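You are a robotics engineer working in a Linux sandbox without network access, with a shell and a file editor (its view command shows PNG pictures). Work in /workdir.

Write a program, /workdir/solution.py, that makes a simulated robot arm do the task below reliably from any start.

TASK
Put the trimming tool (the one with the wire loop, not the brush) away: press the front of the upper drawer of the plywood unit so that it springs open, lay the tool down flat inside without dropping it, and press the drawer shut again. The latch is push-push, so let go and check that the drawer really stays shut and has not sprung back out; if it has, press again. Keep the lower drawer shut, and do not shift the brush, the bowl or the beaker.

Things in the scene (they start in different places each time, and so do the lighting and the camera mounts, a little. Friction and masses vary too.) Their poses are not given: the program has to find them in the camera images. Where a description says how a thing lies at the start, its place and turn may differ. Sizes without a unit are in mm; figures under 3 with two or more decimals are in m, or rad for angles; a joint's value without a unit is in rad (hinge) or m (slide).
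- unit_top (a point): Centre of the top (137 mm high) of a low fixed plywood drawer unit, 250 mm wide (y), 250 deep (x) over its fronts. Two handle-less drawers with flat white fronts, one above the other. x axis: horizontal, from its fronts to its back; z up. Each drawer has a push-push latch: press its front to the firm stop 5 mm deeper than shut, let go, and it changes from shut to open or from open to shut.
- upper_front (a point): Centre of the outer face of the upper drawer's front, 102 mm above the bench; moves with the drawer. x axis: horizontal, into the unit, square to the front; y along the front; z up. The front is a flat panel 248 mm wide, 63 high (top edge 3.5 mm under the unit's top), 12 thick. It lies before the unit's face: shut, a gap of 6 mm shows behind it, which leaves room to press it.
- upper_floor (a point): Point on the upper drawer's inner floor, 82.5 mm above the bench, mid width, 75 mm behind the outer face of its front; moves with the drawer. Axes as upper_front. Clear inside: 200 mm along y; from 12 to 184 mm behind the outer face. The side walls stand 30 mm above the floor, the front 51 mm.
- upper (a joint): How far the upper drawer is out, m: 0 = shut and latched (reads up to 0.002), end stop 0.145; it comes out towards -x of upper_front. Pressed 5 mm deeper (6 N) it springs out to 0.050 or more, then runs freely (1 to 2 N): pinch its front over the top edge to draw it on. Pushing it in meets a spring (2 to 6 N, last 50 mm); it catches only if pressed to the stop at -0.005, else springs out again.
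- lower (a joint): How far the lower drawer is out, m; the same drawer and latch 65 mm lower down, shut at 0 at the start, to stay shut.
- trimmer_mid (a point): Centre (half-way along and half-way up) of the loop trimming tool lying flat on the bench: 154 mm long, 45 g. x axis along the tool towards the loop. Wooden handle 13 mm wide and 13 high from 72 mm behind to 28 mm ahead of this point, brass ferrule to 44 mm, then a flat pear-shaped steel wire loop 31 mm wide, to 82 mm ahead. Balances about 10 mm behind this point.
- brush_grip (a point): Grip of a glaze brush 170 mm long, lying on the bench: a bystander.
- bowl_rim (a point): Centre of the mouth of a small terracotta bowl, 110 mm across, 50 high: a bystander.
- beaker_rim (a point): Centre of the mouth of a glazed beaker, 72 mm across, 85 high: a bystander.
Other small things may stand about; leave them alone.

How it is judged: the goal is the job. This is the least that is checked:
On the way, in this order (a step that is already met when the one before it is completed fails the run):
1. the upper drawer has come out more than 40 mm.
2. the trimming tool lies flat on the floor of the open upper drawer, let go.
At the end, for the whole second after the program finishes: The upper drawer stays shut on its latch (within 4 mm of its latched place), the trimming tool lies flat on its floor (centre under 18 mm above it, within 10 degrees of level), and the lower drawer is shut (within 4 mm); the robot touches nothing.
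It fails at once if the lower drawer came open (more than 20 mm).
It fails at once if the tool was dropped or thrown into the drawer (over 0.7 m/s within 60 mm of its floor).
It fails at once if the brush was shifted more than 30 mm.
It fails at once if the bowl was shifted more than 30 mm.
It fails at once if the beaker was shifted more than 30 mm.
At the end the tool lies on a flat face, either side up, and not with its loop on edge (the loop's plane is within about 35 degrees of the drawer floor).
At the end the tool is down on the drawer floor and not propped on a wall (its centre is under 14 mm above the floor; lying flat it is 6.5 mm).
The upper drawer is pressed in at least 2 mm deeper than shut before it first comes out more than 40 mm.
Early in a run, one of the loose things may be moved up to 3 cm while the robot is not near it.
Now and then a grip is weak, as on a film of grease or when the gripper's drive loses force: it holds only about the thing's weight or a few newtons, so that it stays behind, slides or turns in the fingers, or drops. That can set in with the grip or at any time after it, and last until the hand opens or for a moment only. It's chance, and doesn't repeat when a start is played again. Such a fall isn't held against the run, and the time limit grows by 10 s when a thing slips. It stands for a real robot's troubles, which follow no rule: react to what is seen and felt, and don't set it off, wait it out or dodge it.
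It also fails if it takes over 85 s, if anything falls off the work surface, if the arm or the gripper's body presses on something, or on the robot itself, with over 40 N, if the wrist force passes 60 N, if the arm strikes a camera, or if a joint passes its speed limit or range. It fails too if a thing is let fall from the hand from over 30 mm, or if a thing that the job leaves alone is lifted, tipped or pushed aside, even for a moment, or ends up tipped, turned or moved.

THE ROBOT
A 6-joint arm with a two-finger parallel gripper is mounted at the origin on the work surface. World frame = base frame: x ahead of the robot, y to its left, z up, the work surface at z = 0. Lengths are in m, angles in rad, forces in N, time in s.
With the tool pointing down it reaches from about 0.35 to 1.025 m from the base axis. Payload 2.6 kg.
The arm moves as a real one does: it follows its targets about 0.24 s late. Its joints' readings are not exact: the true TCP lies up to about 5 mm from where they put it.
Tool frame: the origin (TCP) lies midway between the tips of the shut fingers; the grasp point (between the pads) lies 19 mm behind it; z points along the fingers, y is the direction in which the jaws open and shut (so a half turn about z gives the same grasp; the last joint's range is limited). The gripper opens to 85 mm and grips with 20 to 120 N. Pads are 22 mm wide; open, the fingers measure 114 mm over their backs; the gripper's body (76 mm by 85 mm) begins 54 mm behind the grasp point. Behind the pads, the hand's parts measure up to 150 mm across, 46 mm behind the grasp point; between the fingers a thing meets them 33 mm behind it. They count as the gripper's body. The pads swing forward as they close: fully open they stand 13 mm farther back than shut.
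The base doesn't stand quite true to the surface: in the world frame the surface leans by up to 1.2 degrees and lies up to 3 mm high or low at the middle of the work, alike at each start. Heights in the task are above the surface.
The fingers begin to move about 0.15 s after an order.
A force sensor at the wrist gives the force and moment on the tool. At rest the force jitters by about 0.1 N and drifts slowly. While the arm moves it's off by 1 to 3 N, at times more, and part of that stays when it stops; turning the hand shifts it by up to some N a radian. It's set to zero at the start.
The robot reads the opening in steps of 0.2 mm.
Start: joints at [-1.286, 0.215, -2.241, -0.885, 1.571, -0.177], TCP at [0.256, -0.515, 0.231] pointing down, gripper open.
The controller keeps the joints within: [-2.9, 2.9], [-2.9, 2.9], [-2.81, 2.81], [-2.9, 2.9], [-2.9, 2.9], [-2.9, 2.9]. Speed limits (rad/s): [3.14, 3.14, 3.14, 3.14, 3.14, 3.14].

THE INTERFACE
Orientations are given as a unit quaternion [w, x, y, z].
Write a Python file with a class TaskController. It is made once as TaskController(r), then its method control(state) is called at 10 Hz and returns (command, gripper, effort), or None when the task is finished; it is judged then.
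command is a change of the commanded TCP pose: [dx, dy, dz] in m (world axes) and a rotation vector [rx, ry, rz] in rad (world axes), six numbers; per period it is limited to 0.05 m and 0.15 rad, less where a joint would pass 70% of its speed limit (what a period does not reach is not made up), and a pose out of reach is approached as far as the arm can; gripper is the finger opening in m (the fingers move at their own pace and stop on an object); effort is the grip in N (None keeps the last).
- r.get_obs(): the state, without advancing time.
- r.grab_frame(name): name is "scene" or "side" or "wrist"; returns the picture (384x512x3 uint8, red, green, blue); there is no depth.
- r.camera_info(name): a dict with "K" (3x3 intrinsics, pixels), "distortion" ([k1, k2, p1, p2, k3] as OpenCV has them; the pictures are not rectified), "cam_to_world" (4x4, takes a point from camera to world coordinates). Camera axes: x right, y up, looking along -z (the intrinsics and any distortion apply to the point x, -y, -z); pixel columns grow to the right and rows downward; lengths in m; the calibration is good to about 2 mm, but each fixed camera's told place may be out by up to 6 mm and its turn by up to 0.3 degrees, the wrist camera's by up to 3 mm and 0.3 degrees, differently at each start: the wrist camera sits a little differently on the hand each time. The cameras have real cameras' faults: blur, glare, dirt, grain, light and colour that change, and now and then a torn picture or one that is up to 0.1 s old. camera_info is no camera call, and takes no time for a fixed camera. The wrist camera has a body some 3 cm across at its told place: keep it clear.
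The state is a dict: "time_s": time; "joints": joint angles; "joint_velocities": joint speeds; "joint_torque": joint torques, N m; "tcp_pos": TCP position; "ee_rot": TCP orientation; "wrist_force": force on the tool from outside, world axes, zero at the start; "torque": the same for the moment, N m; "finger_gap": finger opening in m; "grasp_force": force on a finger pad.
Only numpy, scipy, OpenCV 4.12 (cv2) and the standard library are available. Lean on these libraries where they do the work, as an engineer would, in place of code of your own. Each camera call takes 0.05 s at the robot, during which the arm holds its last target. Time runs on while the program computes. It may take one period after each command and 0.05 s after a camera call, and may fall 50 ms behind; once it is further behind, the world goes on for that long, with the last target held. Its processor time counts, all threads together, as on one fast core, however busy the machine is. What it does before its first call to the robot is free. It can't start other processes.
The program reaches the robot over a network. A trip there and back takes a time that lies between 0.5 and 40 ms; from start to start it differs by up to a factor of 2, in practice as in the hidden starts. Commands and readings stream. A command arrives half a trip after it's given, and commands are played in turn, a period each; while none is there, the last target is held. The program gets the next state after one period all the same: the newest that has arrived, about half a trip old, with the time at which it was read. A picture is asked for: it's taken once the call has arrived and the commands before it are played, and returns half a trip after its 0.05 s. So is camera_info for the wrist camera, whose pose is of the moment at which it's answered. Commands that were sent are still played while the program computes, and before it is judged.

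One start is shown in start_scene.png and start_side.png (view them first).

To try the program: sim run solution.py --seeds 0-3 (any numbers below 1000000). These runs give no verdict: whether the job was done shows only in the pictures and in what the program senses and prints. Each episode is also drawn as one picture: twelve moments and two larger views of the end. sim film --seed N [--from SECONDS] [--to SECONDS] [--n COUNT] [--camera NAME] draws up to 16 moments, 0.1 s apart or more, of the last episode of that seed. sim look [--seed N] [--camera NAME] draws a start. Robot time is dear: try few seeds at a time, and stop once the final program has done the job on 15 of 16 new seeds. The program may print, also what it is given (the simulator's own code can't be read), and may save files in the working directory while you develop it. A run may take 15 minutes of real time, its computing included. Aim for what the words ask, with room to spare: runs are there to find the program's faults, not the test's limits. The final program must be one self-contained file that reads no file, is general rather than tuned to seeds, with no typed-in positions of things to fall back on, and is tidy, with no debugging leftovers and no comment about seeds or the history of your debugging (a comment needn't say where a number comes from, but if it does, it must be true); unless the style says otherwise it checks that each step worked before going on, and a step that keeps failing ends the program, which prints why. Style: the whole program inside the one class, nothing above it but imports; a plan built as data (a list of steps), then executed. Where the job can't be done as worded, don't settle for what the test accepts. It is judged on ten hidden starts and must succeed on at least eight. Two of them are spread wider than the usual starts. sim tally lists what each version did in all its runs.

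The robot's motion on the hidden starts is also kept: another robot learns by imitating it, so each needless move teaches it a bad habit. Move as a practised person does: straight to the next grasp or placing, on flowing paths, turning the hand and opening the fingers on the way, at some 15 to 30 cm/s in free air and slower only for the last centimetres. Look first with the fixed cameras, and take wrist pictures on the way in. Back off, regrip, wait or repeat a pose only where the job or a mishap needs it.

View /workdir/start_scene.png

View /workdir/start_side.png

```bash
cd /workdir; ls -la; sim --help; sim run --help; sim look --help; sim film --help; nproc; python3 -c "import cv2,scipy,numpy;print(cv2.__version__,scipy.__version__,numpy.__version__)"; pip list 2>/dev/null
```

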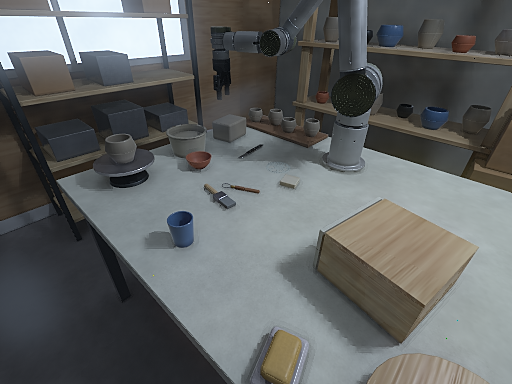

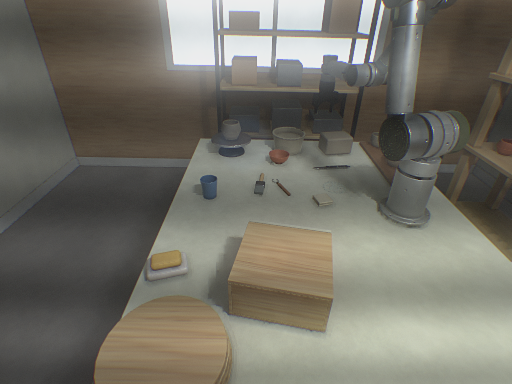

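```text
total 488
drwxr-xr-x  3 agent agent   4096 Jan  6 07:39 .
drwxr-xr-x 23 root  root    4096 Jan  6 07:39 ..
drwxr-xr-x  2 agent agent   4096 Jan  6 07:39 pics
-rw-r--r--  1 agent agent 231398 Jan  1  1970 start_scene.png
-rw-r--r--  1 agent agent 250993 Jan  1  1970 start_side.png
usage: sim [-h] {run,look,film,tally} ...

positional arguments:
  {run,look,film,tally}

options:
  -h, --help            show this help message and exit
usage: sim run [-h] [--seeds SEEDS] [--film] program

positional arguments:
  program

options:
  -h, --help     show this help message and exit
  --seeds SEEDS
  --film
usage: sim look [-h] [--seed SEED] [--camera CAMERA]

options:
  -h, --help       show this help message and exit
  --seed SEED
  --camera CAMERA
usage: sim film [-h] [--seed SEED] [--from START] [--to STOP] [--n N]
                [--camera CAMERA]

options:
  -h, --help       show this help message and exit
  --seed SEED
  --from START
  --to STOP
  --n N
  --camera CAMERA
4
4.12.0 1.16.1 2.3.5
```

```bash
cd /workdir; for s in 0 1 2 3 4 5; do sim look --seed $s; done; sim look --seed 0 --camera wrist; ls -la pics
```

```text
picture: /workdir/pics/look_1.png
picture: /workdir/pics/look_2.png
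picture: /workdir/pics/look_3.png
picture: /workdir/pics/look_4.png
picture: /workdir/pics/look_5.png
picture: /workdir/pics/look_6.png
picture: /workdir/pics/look_7.png
total 2240
drwxr-xr-x 2 agent agent   4096 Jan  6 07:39 .
drwxr-xr-x 3 agent agent   4096 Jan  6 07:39 ..
-rw-r--r-- 1 agent agent 431330 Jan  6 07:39 look_1.png
-rw-r--r-- 1 agent agent 256380 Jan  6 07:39 look_2.png
-rw-r--r-- 1 agent agent 247140 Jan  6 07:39 look_3.png
-rw-r--r-- 1 agent agent 257614 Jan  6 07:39 look_4.png
-rw-r--r-- 1 agent agent 250827 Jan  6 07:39 look_5.png
-rw-r--r-- 1 agent agent 426143 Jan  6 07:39 look_6.png
-rw-r--r-- 1 agent agent 397460 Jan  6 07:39 look_7.png
```

```bash
cd /workdir; python3 -c "
import cv2,numpy as np
im=[cv2.imread(f'pics/look_{i}.png') for i in range(1,8)]
print([i.shape for i in im])
"
```

View /workdir/pics/look_1.png

View /workdir/pics/look_7.png

```text
[(384, 512, 3), (384, 512, 3), (384, 512, 3), (384, 512, 3), (384, 512, 3), (384, 512, 3), (384, 512, 3)]
```

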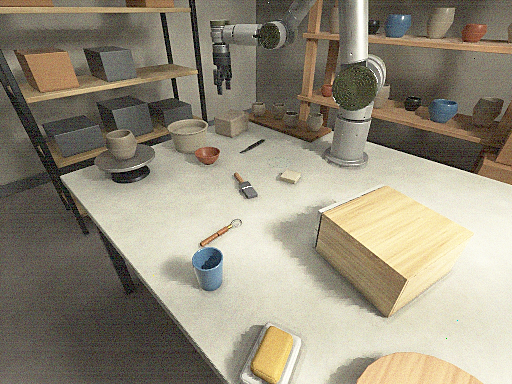

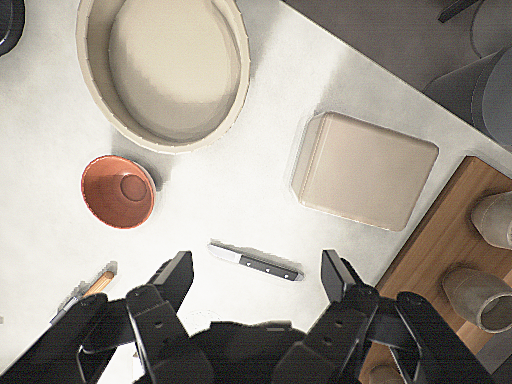

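```bash
cd /workdir; mkdir -p data; cat > probe.py <<'E'
import numpy as np, pickle, glob, time
class TaskController:
    def __init__(s, r):
        s.r=r
    def control(s, st):
        r=s.r
        d={'st':st}
        for c in ['scene','side','wrist']:
            d[c]=[r.grab_frame(c) for _ in range(3 if c!='wrist' else 1)]
            d[c+'_i']=r.camera_info(c)
        n=len(glob.glob('/workdir/data/s_*.pkl'))
        pickle.dump(d,open(f'/workdir/data/s_{time.time():.3f}.pkl','wb'))
        np.set_printoptions(precision=4,suppress=True)
        if n==0:
            print(st)
        for c in ['scene','side','wrist']: print(c,d[c+'_i'] if n==0 else d[c+'_i']['cam_to_world'][:3,3])
        return None
E
time sim run probe.py --seeds 0-3; ls data
```

```text
seed 0: ran (1.97 s)
  peaks (forces smoothed over 0.04 s; joint_speed as a share of its limit): {'wrist_N': 0.07, 'joint_speed': 0.0}
  printed:
    scene [1.0505 0.4566 0.5645]
    side [0.6157 0.9691 0.6758]
    wrist [ 0.2807 -0.5788  0.3678]
seed 1: ran (1.96 s)
  peaks (forces smoothed over 0.04 s; joint_speed as a share of its limit): {'wrist_N': 0.07, 'joint_speed': 0.0}
  printed:
    scene [1.0542 0.4328 0.5278]
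    side [0.6147 0.9838 0.6912]
    wrist [ 0.2807 -0.5788  0.3678]
seed 2: ran (1.9 s)
  peaks (forces smoothed over 0.04 s; joint_speed as a share of its limit): {'wrist_N': 0.07, 'joint_speed': 0.0}
  printed:
    scene [1.0694 0.4641 0.5496]
    side [0.6115 0.987  0.7134]
    wrist [ 0.2807 -0.5788  0.3678]
seed 3: ran (1.97 s)
  peaks (forces smoothed over 0.04 s; joint_speed as a share of its limit): {'wrist_N': 0.07, 'joint_speed': 0.0}
  printed:
    {'time_s': 0.0, 'joints': array([-1.2864,  0.215 , -2.2467, -0.8806,  1.5709, -0.1775]), 'joint_velocities': array([-0.001 ,  0.0014, -0.0008,  0.002 , -0.0004, -0.0012]), 'joint_torque': array([ -0.5673, -57.149 ,  21.6682,  -6.4946,   0.0046,  -0.0034]), 'tcp_pos': array([ 0.2551, -0.5108,  0.2275]), 'ee_rot': array([-0.0035,  0.8502, -0.5265, -0.0038]), 'wrist_force': array([0., 0., 0.]), 'torque': array([-0.0099,  0.0015,  0.0075]), 'grasp_force': 0.0, 'finger_gap': 0.085352}
    scene {'K': array([[265.7422,   0.    , 255.5   ],
           [  0.    , 265.7422, 191.5   ],
           [  0.    ,   0.    ,   1.    ]]), 'distortion': array([ 0.001 , -0.0002,  0.    ,  0.    ,  0.    ]), 'cam_to_world': array([[-0.6841, -0.4228,  0.5943,  1.0692],
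           [ 0.7291, -0.3748,  0.5726,  0.4473],
           [-0.0194,  0.8251,  0.5647,  0.5518],
           [ 0.    ,  0.    ,  0.    ,  1.    ]])}
    side {'K': array([[293.08 ,   0.   , 257.484],
           [  0.   , 293.168, 186.324],
           [  0.   ,   0.   ,   1.   ]]), 'distortion': array([-0.0326,  0.0369, -0.0002, -0.0002, -0.0128]), 'cam_to_world': array([[-0.9996, -0.0194,  0.0228,  0.5953],
           [ 0.0293, -0.4769,  0.8785,  0.9929],
           [-0.0061,  0.8788,  0.4772,  0.6761],
           [ 0.    ,  0.    ,  0.    ,  1.    ]])}
    wrist {'K': array([[215.296,   0.   , 266.38 ],
           [  0.   , 230.4  , 208.844],
           [  0.   ,   0.   ,   1.   ]]), 'distortion': array([0., 0., 0., 0., 0.]), 'cam_to_world': array([[-0.8955,  0.4272,  0.1247,  0.2807],
           [-0.445 , -0.8569, -0.26  , -0.5788],
           [-0.0043, -0.2883,  0.9575,  0.3678],
           [ 0.    ,  0.    ,  0.    ,  1.    ]])}
4 run
s_1799221203.287.pkl
s_1799221203.558.pkl
s_1799221203.698.pkl
s_1799221203.728.pkl

real	0m4.497s
user	0m0.022s
sys	0m0.000s
```

```bash
cd /workdir; rm data/*; sed -i "s/s_{time.time():.3f}/s_{d[\"scene_i\"][\"cam_to_world\"][0,3]:.4f}_{d[\"scene_i\"][\"cam_to_world\"][1,3]:.4f}/; s/n=len.*/n=1/" probe.py; sim run probe.py --seeds 0-19 > log0.txt; python3 - <<'E'
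import re,os
t=open('log0.txt').read()
for m in re.finditer(r'seed (\d+):.*?scene \[\s*(\S+)\s+(\S+)',t,re.S):
    os.rename(f'data/s_{float(m[2]):.4f}_{float(m[3]):.4f}.pkl',f'data/start{m[1]}.pkl')
import pickle,cv2,numpy as np
D=[pickle.load(open(f'data/start{i}.pkl','rb')) for i in range(20)]
for c in ['scene','side']:
  for k in range(2):
    im=np.vstack([np.hstack([D[k*9+3*j+i][c][0] for i in range(3)]) for j in range(3)])
    cv2.imwrite(f'm_{c}{k}.png',im[...,::-1])
for d in D[:6]: print(d['wrist_i']['K'].ravel(), d['side_i']['K'][0], d['st']['tcp_pos'])
E
```

View /workdir/m_scene0.png

View /workdir/m_side0.png

View /workdir/m_scene1.png

```text
[215.296   0.    266.38    0.    230.4   208.844   0.      0.      1.   ] [293.08    0.    257.484] [ 0.25510497 -0.51079422  0.22756117]
[215.296   0.    266.38    0.    230.4   208.844   0.      0.      1.   ] [293.08    0.    257.484] [ 0.25511227 -0.51077923  0.2275445 ]
[215.296   0.    266.38    0.    230.4   208.844   0.      0.      1.   ] [293.08    0.    257.484] [ 0.25512071 -0.51077648  0.22754578]
[215.296   0.    266.38    0.    230.4   208.844   0.      0.      1.   ] [293.08    0.    257.484] [ 0.25511936 -0.51076968  0.22753973]
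[215.296   0.    266.38    0.    230.4   208.844   0.      0.      1.   ] [293.08    0.    257.484] [ 0.25511429 -0.51077457  0.2275405 ]
[215.296   0.    266.38    0.    230.4   208.844   0.      0.      1.   ] [293.08    0.    257.484] [ 0.25511966 -0.51078235  0.22755858]
```

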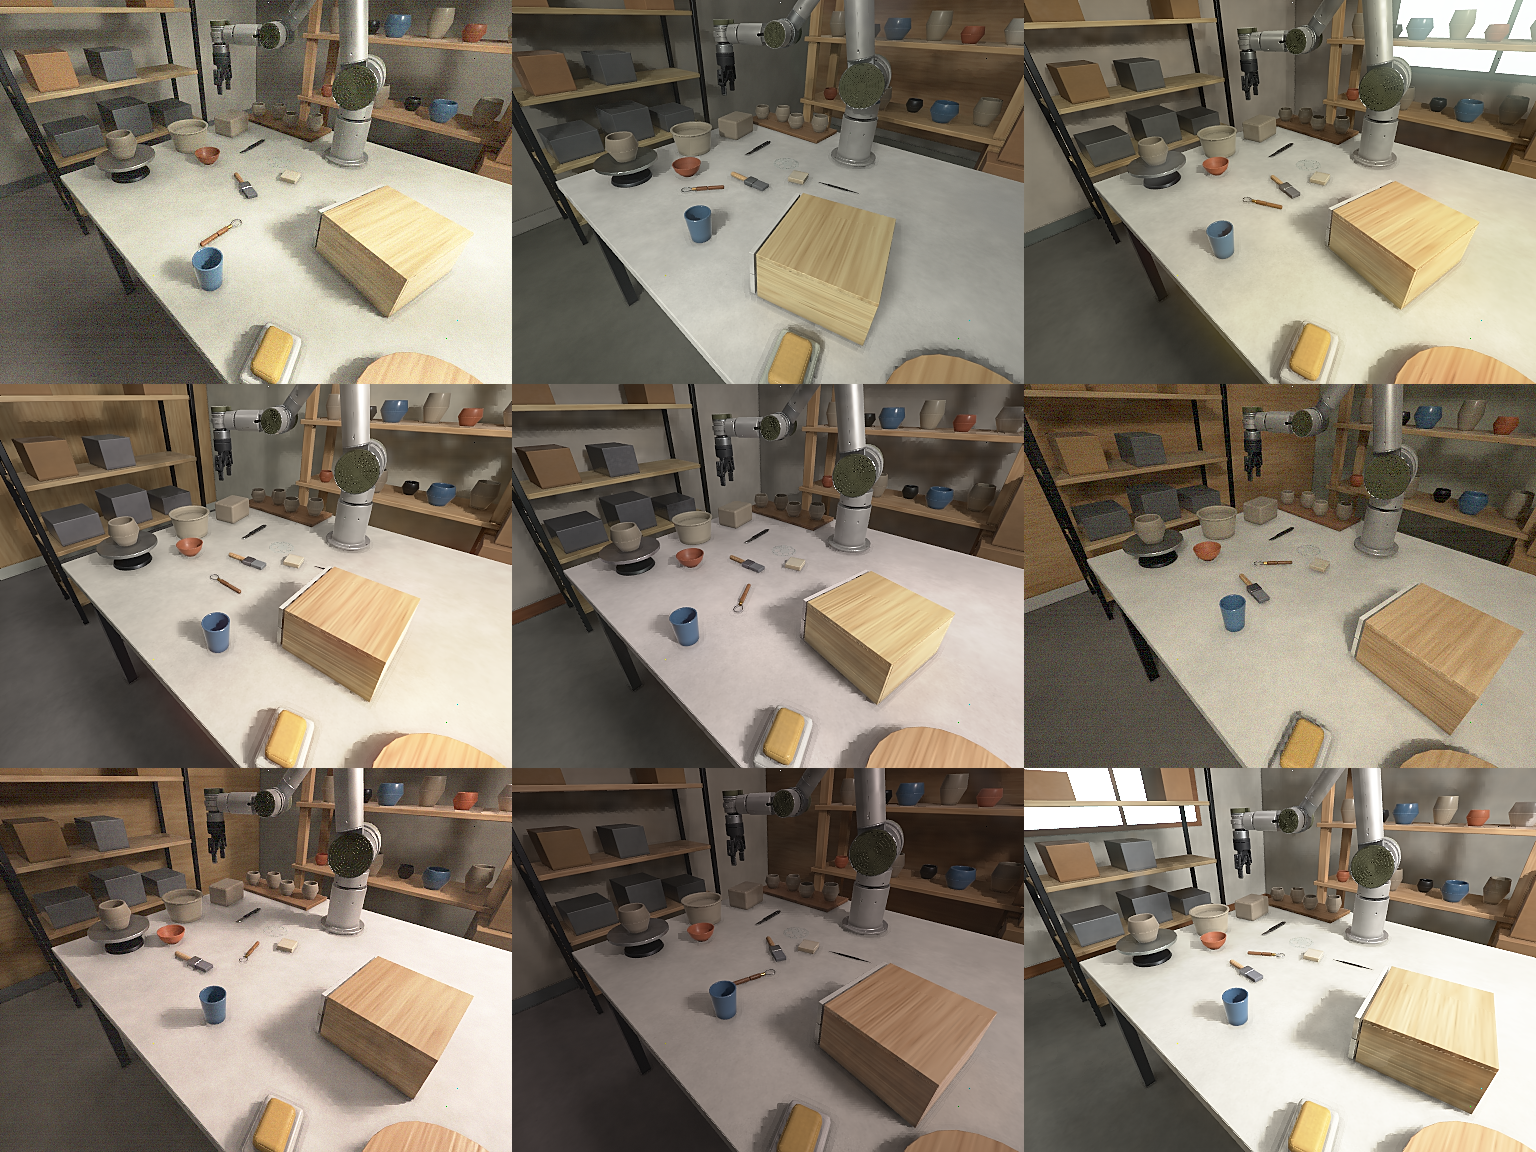

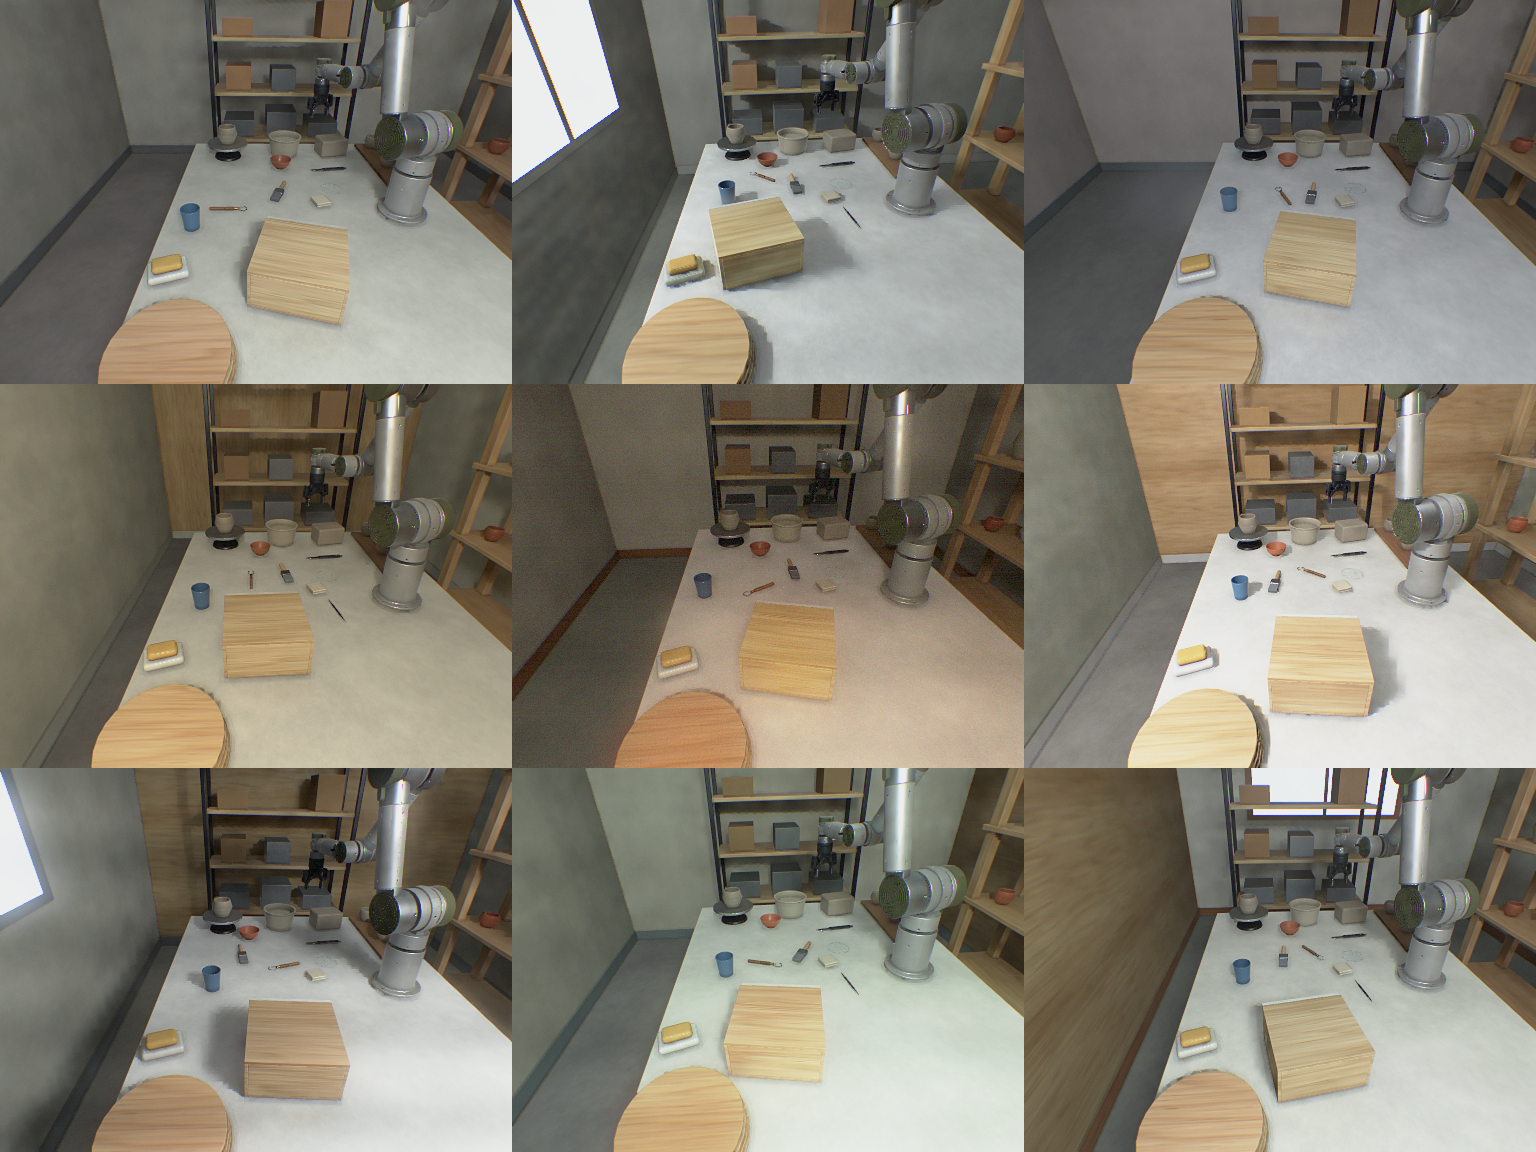

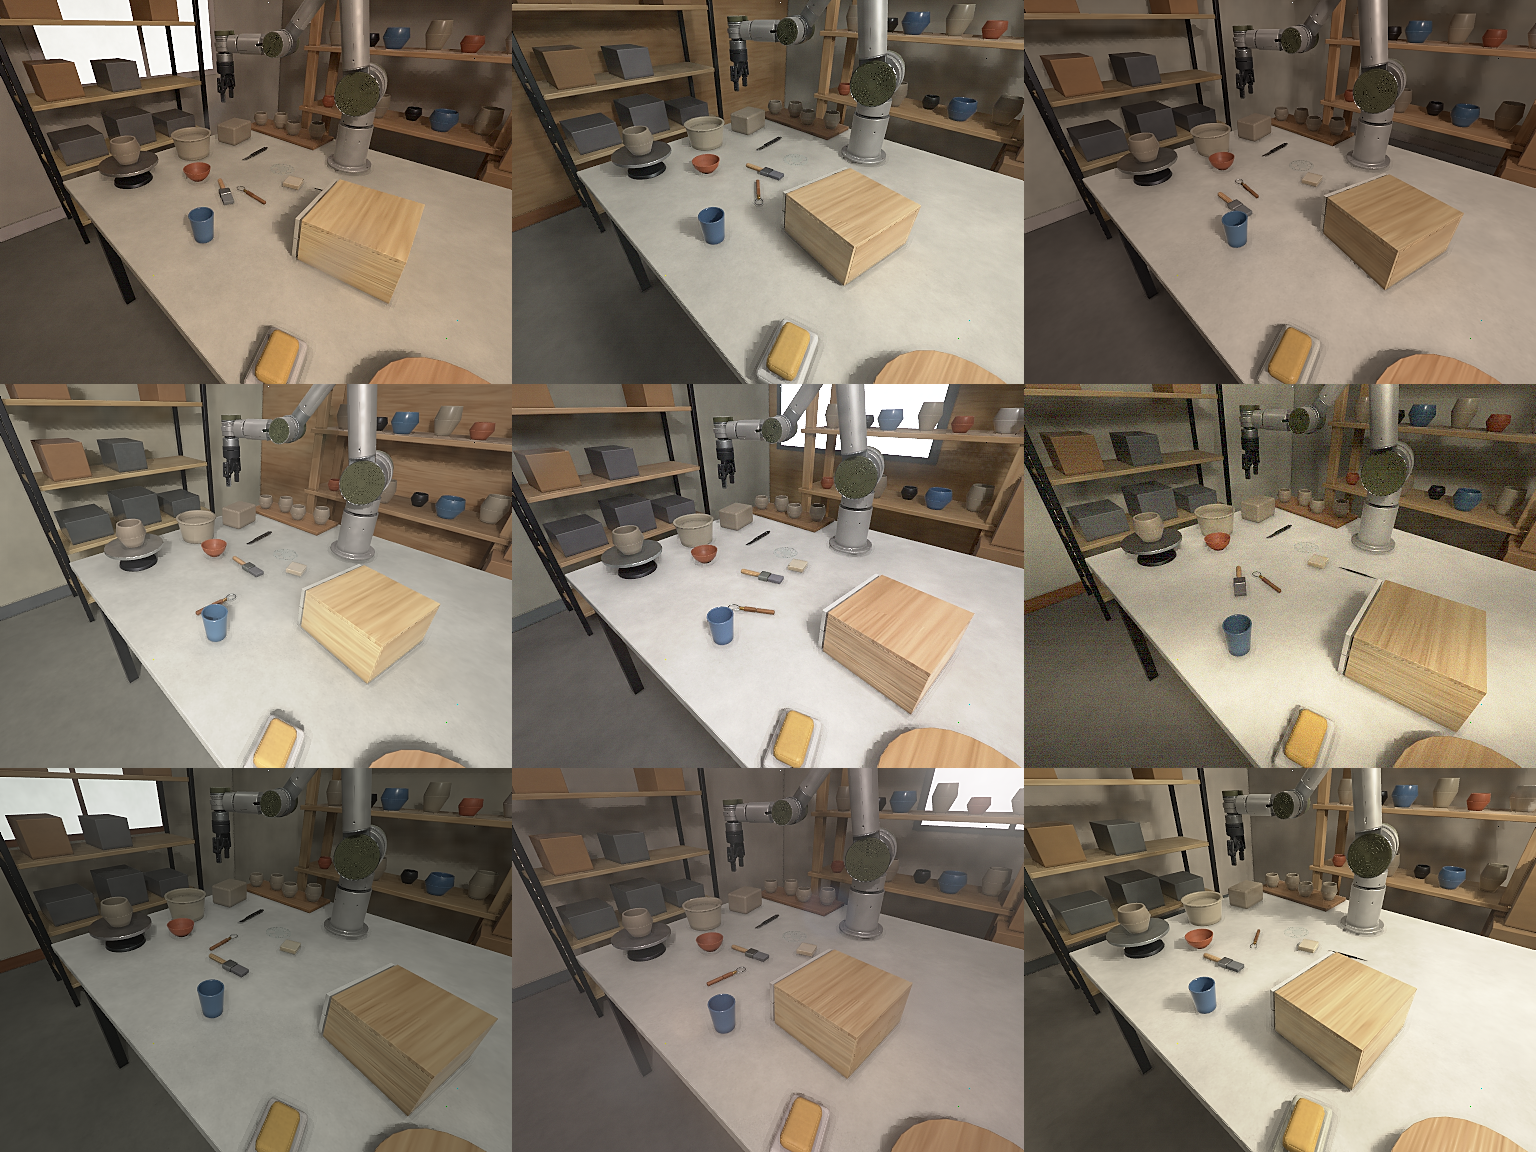

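```bash
cd /workdir; cat > util.py <<'E'
import pickle,cv2,numpy as np
np.set_printoptions(precision=4,suppress=True,linewidth=170)
def load(i): return pickle.load(open(f'data/start{i}.pkl','rb'))
def proj(info,P):
    T=info['cam_to_world']; p=(P.reshape(-1,3)-T[:3,3])@T[:3,:3]*[1,-1,-1]
    x,y=p[:,0]/p[:,2],p[:,1]/p[:,2]; k1,k2,p1,p2,k3=info['distortion']; r=x*x+y*y
    f=1+k1*r+k2*r*r+k3*r**3; K=info['K']
    u=K[0,0]*(x*f+2*p1*x*y+p2*(r+2*x*x))+K[0,2]; v=K[1,1]*(y*f+p1*(r+2*y*y)+2*p2*x*y)+K[1,2]
    return np.stack([u,v],-1).reshape(P.shape[:-1]+(2,))
def ortho(img,info,z,x0=.2,x1=1.0,y0=-.6,y1=.65,res=.002):
    X,Y=np.meshgrid(np.arange(x0,x1,res),np.arange(y1,y0,-res))
    uv=proj(info,np.stack([X,Y,X*0+z],-1)).astype(np.float32)
    return cv2.remap(img,uv[...,0],uv[...,1],cv2.INTER_CUBIC)
E
python3 - <<'E'
from util import *
rows=[]
for c in ['scene','side']:
    rows.append(np.hstack([ortho(load(i)[c][0],load(i)[c+'_i'],0.005) for i in [0,1,7,12]]))
cv2.imwrite('o.png',np.vstack(rows)[...,::-1])
from scipy.spatial.transform import Rotation as R
d=load(0);q=d['st']['ee_rot'];Rm=R.from_quat(np.r_[q[1:],q[0]]).as_matrix();T=d['wrist_i']['cam_to_world']
print(Rm);print(Rm.T@(T[:3,3]-d['st']['tcp_pos']));print(Rm.T@T[:3,:3])
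E
```

View /workdir/o.png

```text
[[ 0.4457 -0.8952 -0.0028]
 [-0.8951 -0.4457  0.0099]
 [-0.0101 -0.0018 -0.9999]]
[ 0.0709  0.0071 -0.141 ]
[[-0.0007  0.9604  0.2786]
 [ 1.     -0.      0.0025]
 [ 0.0024  0.2786 -0.9604]]
```

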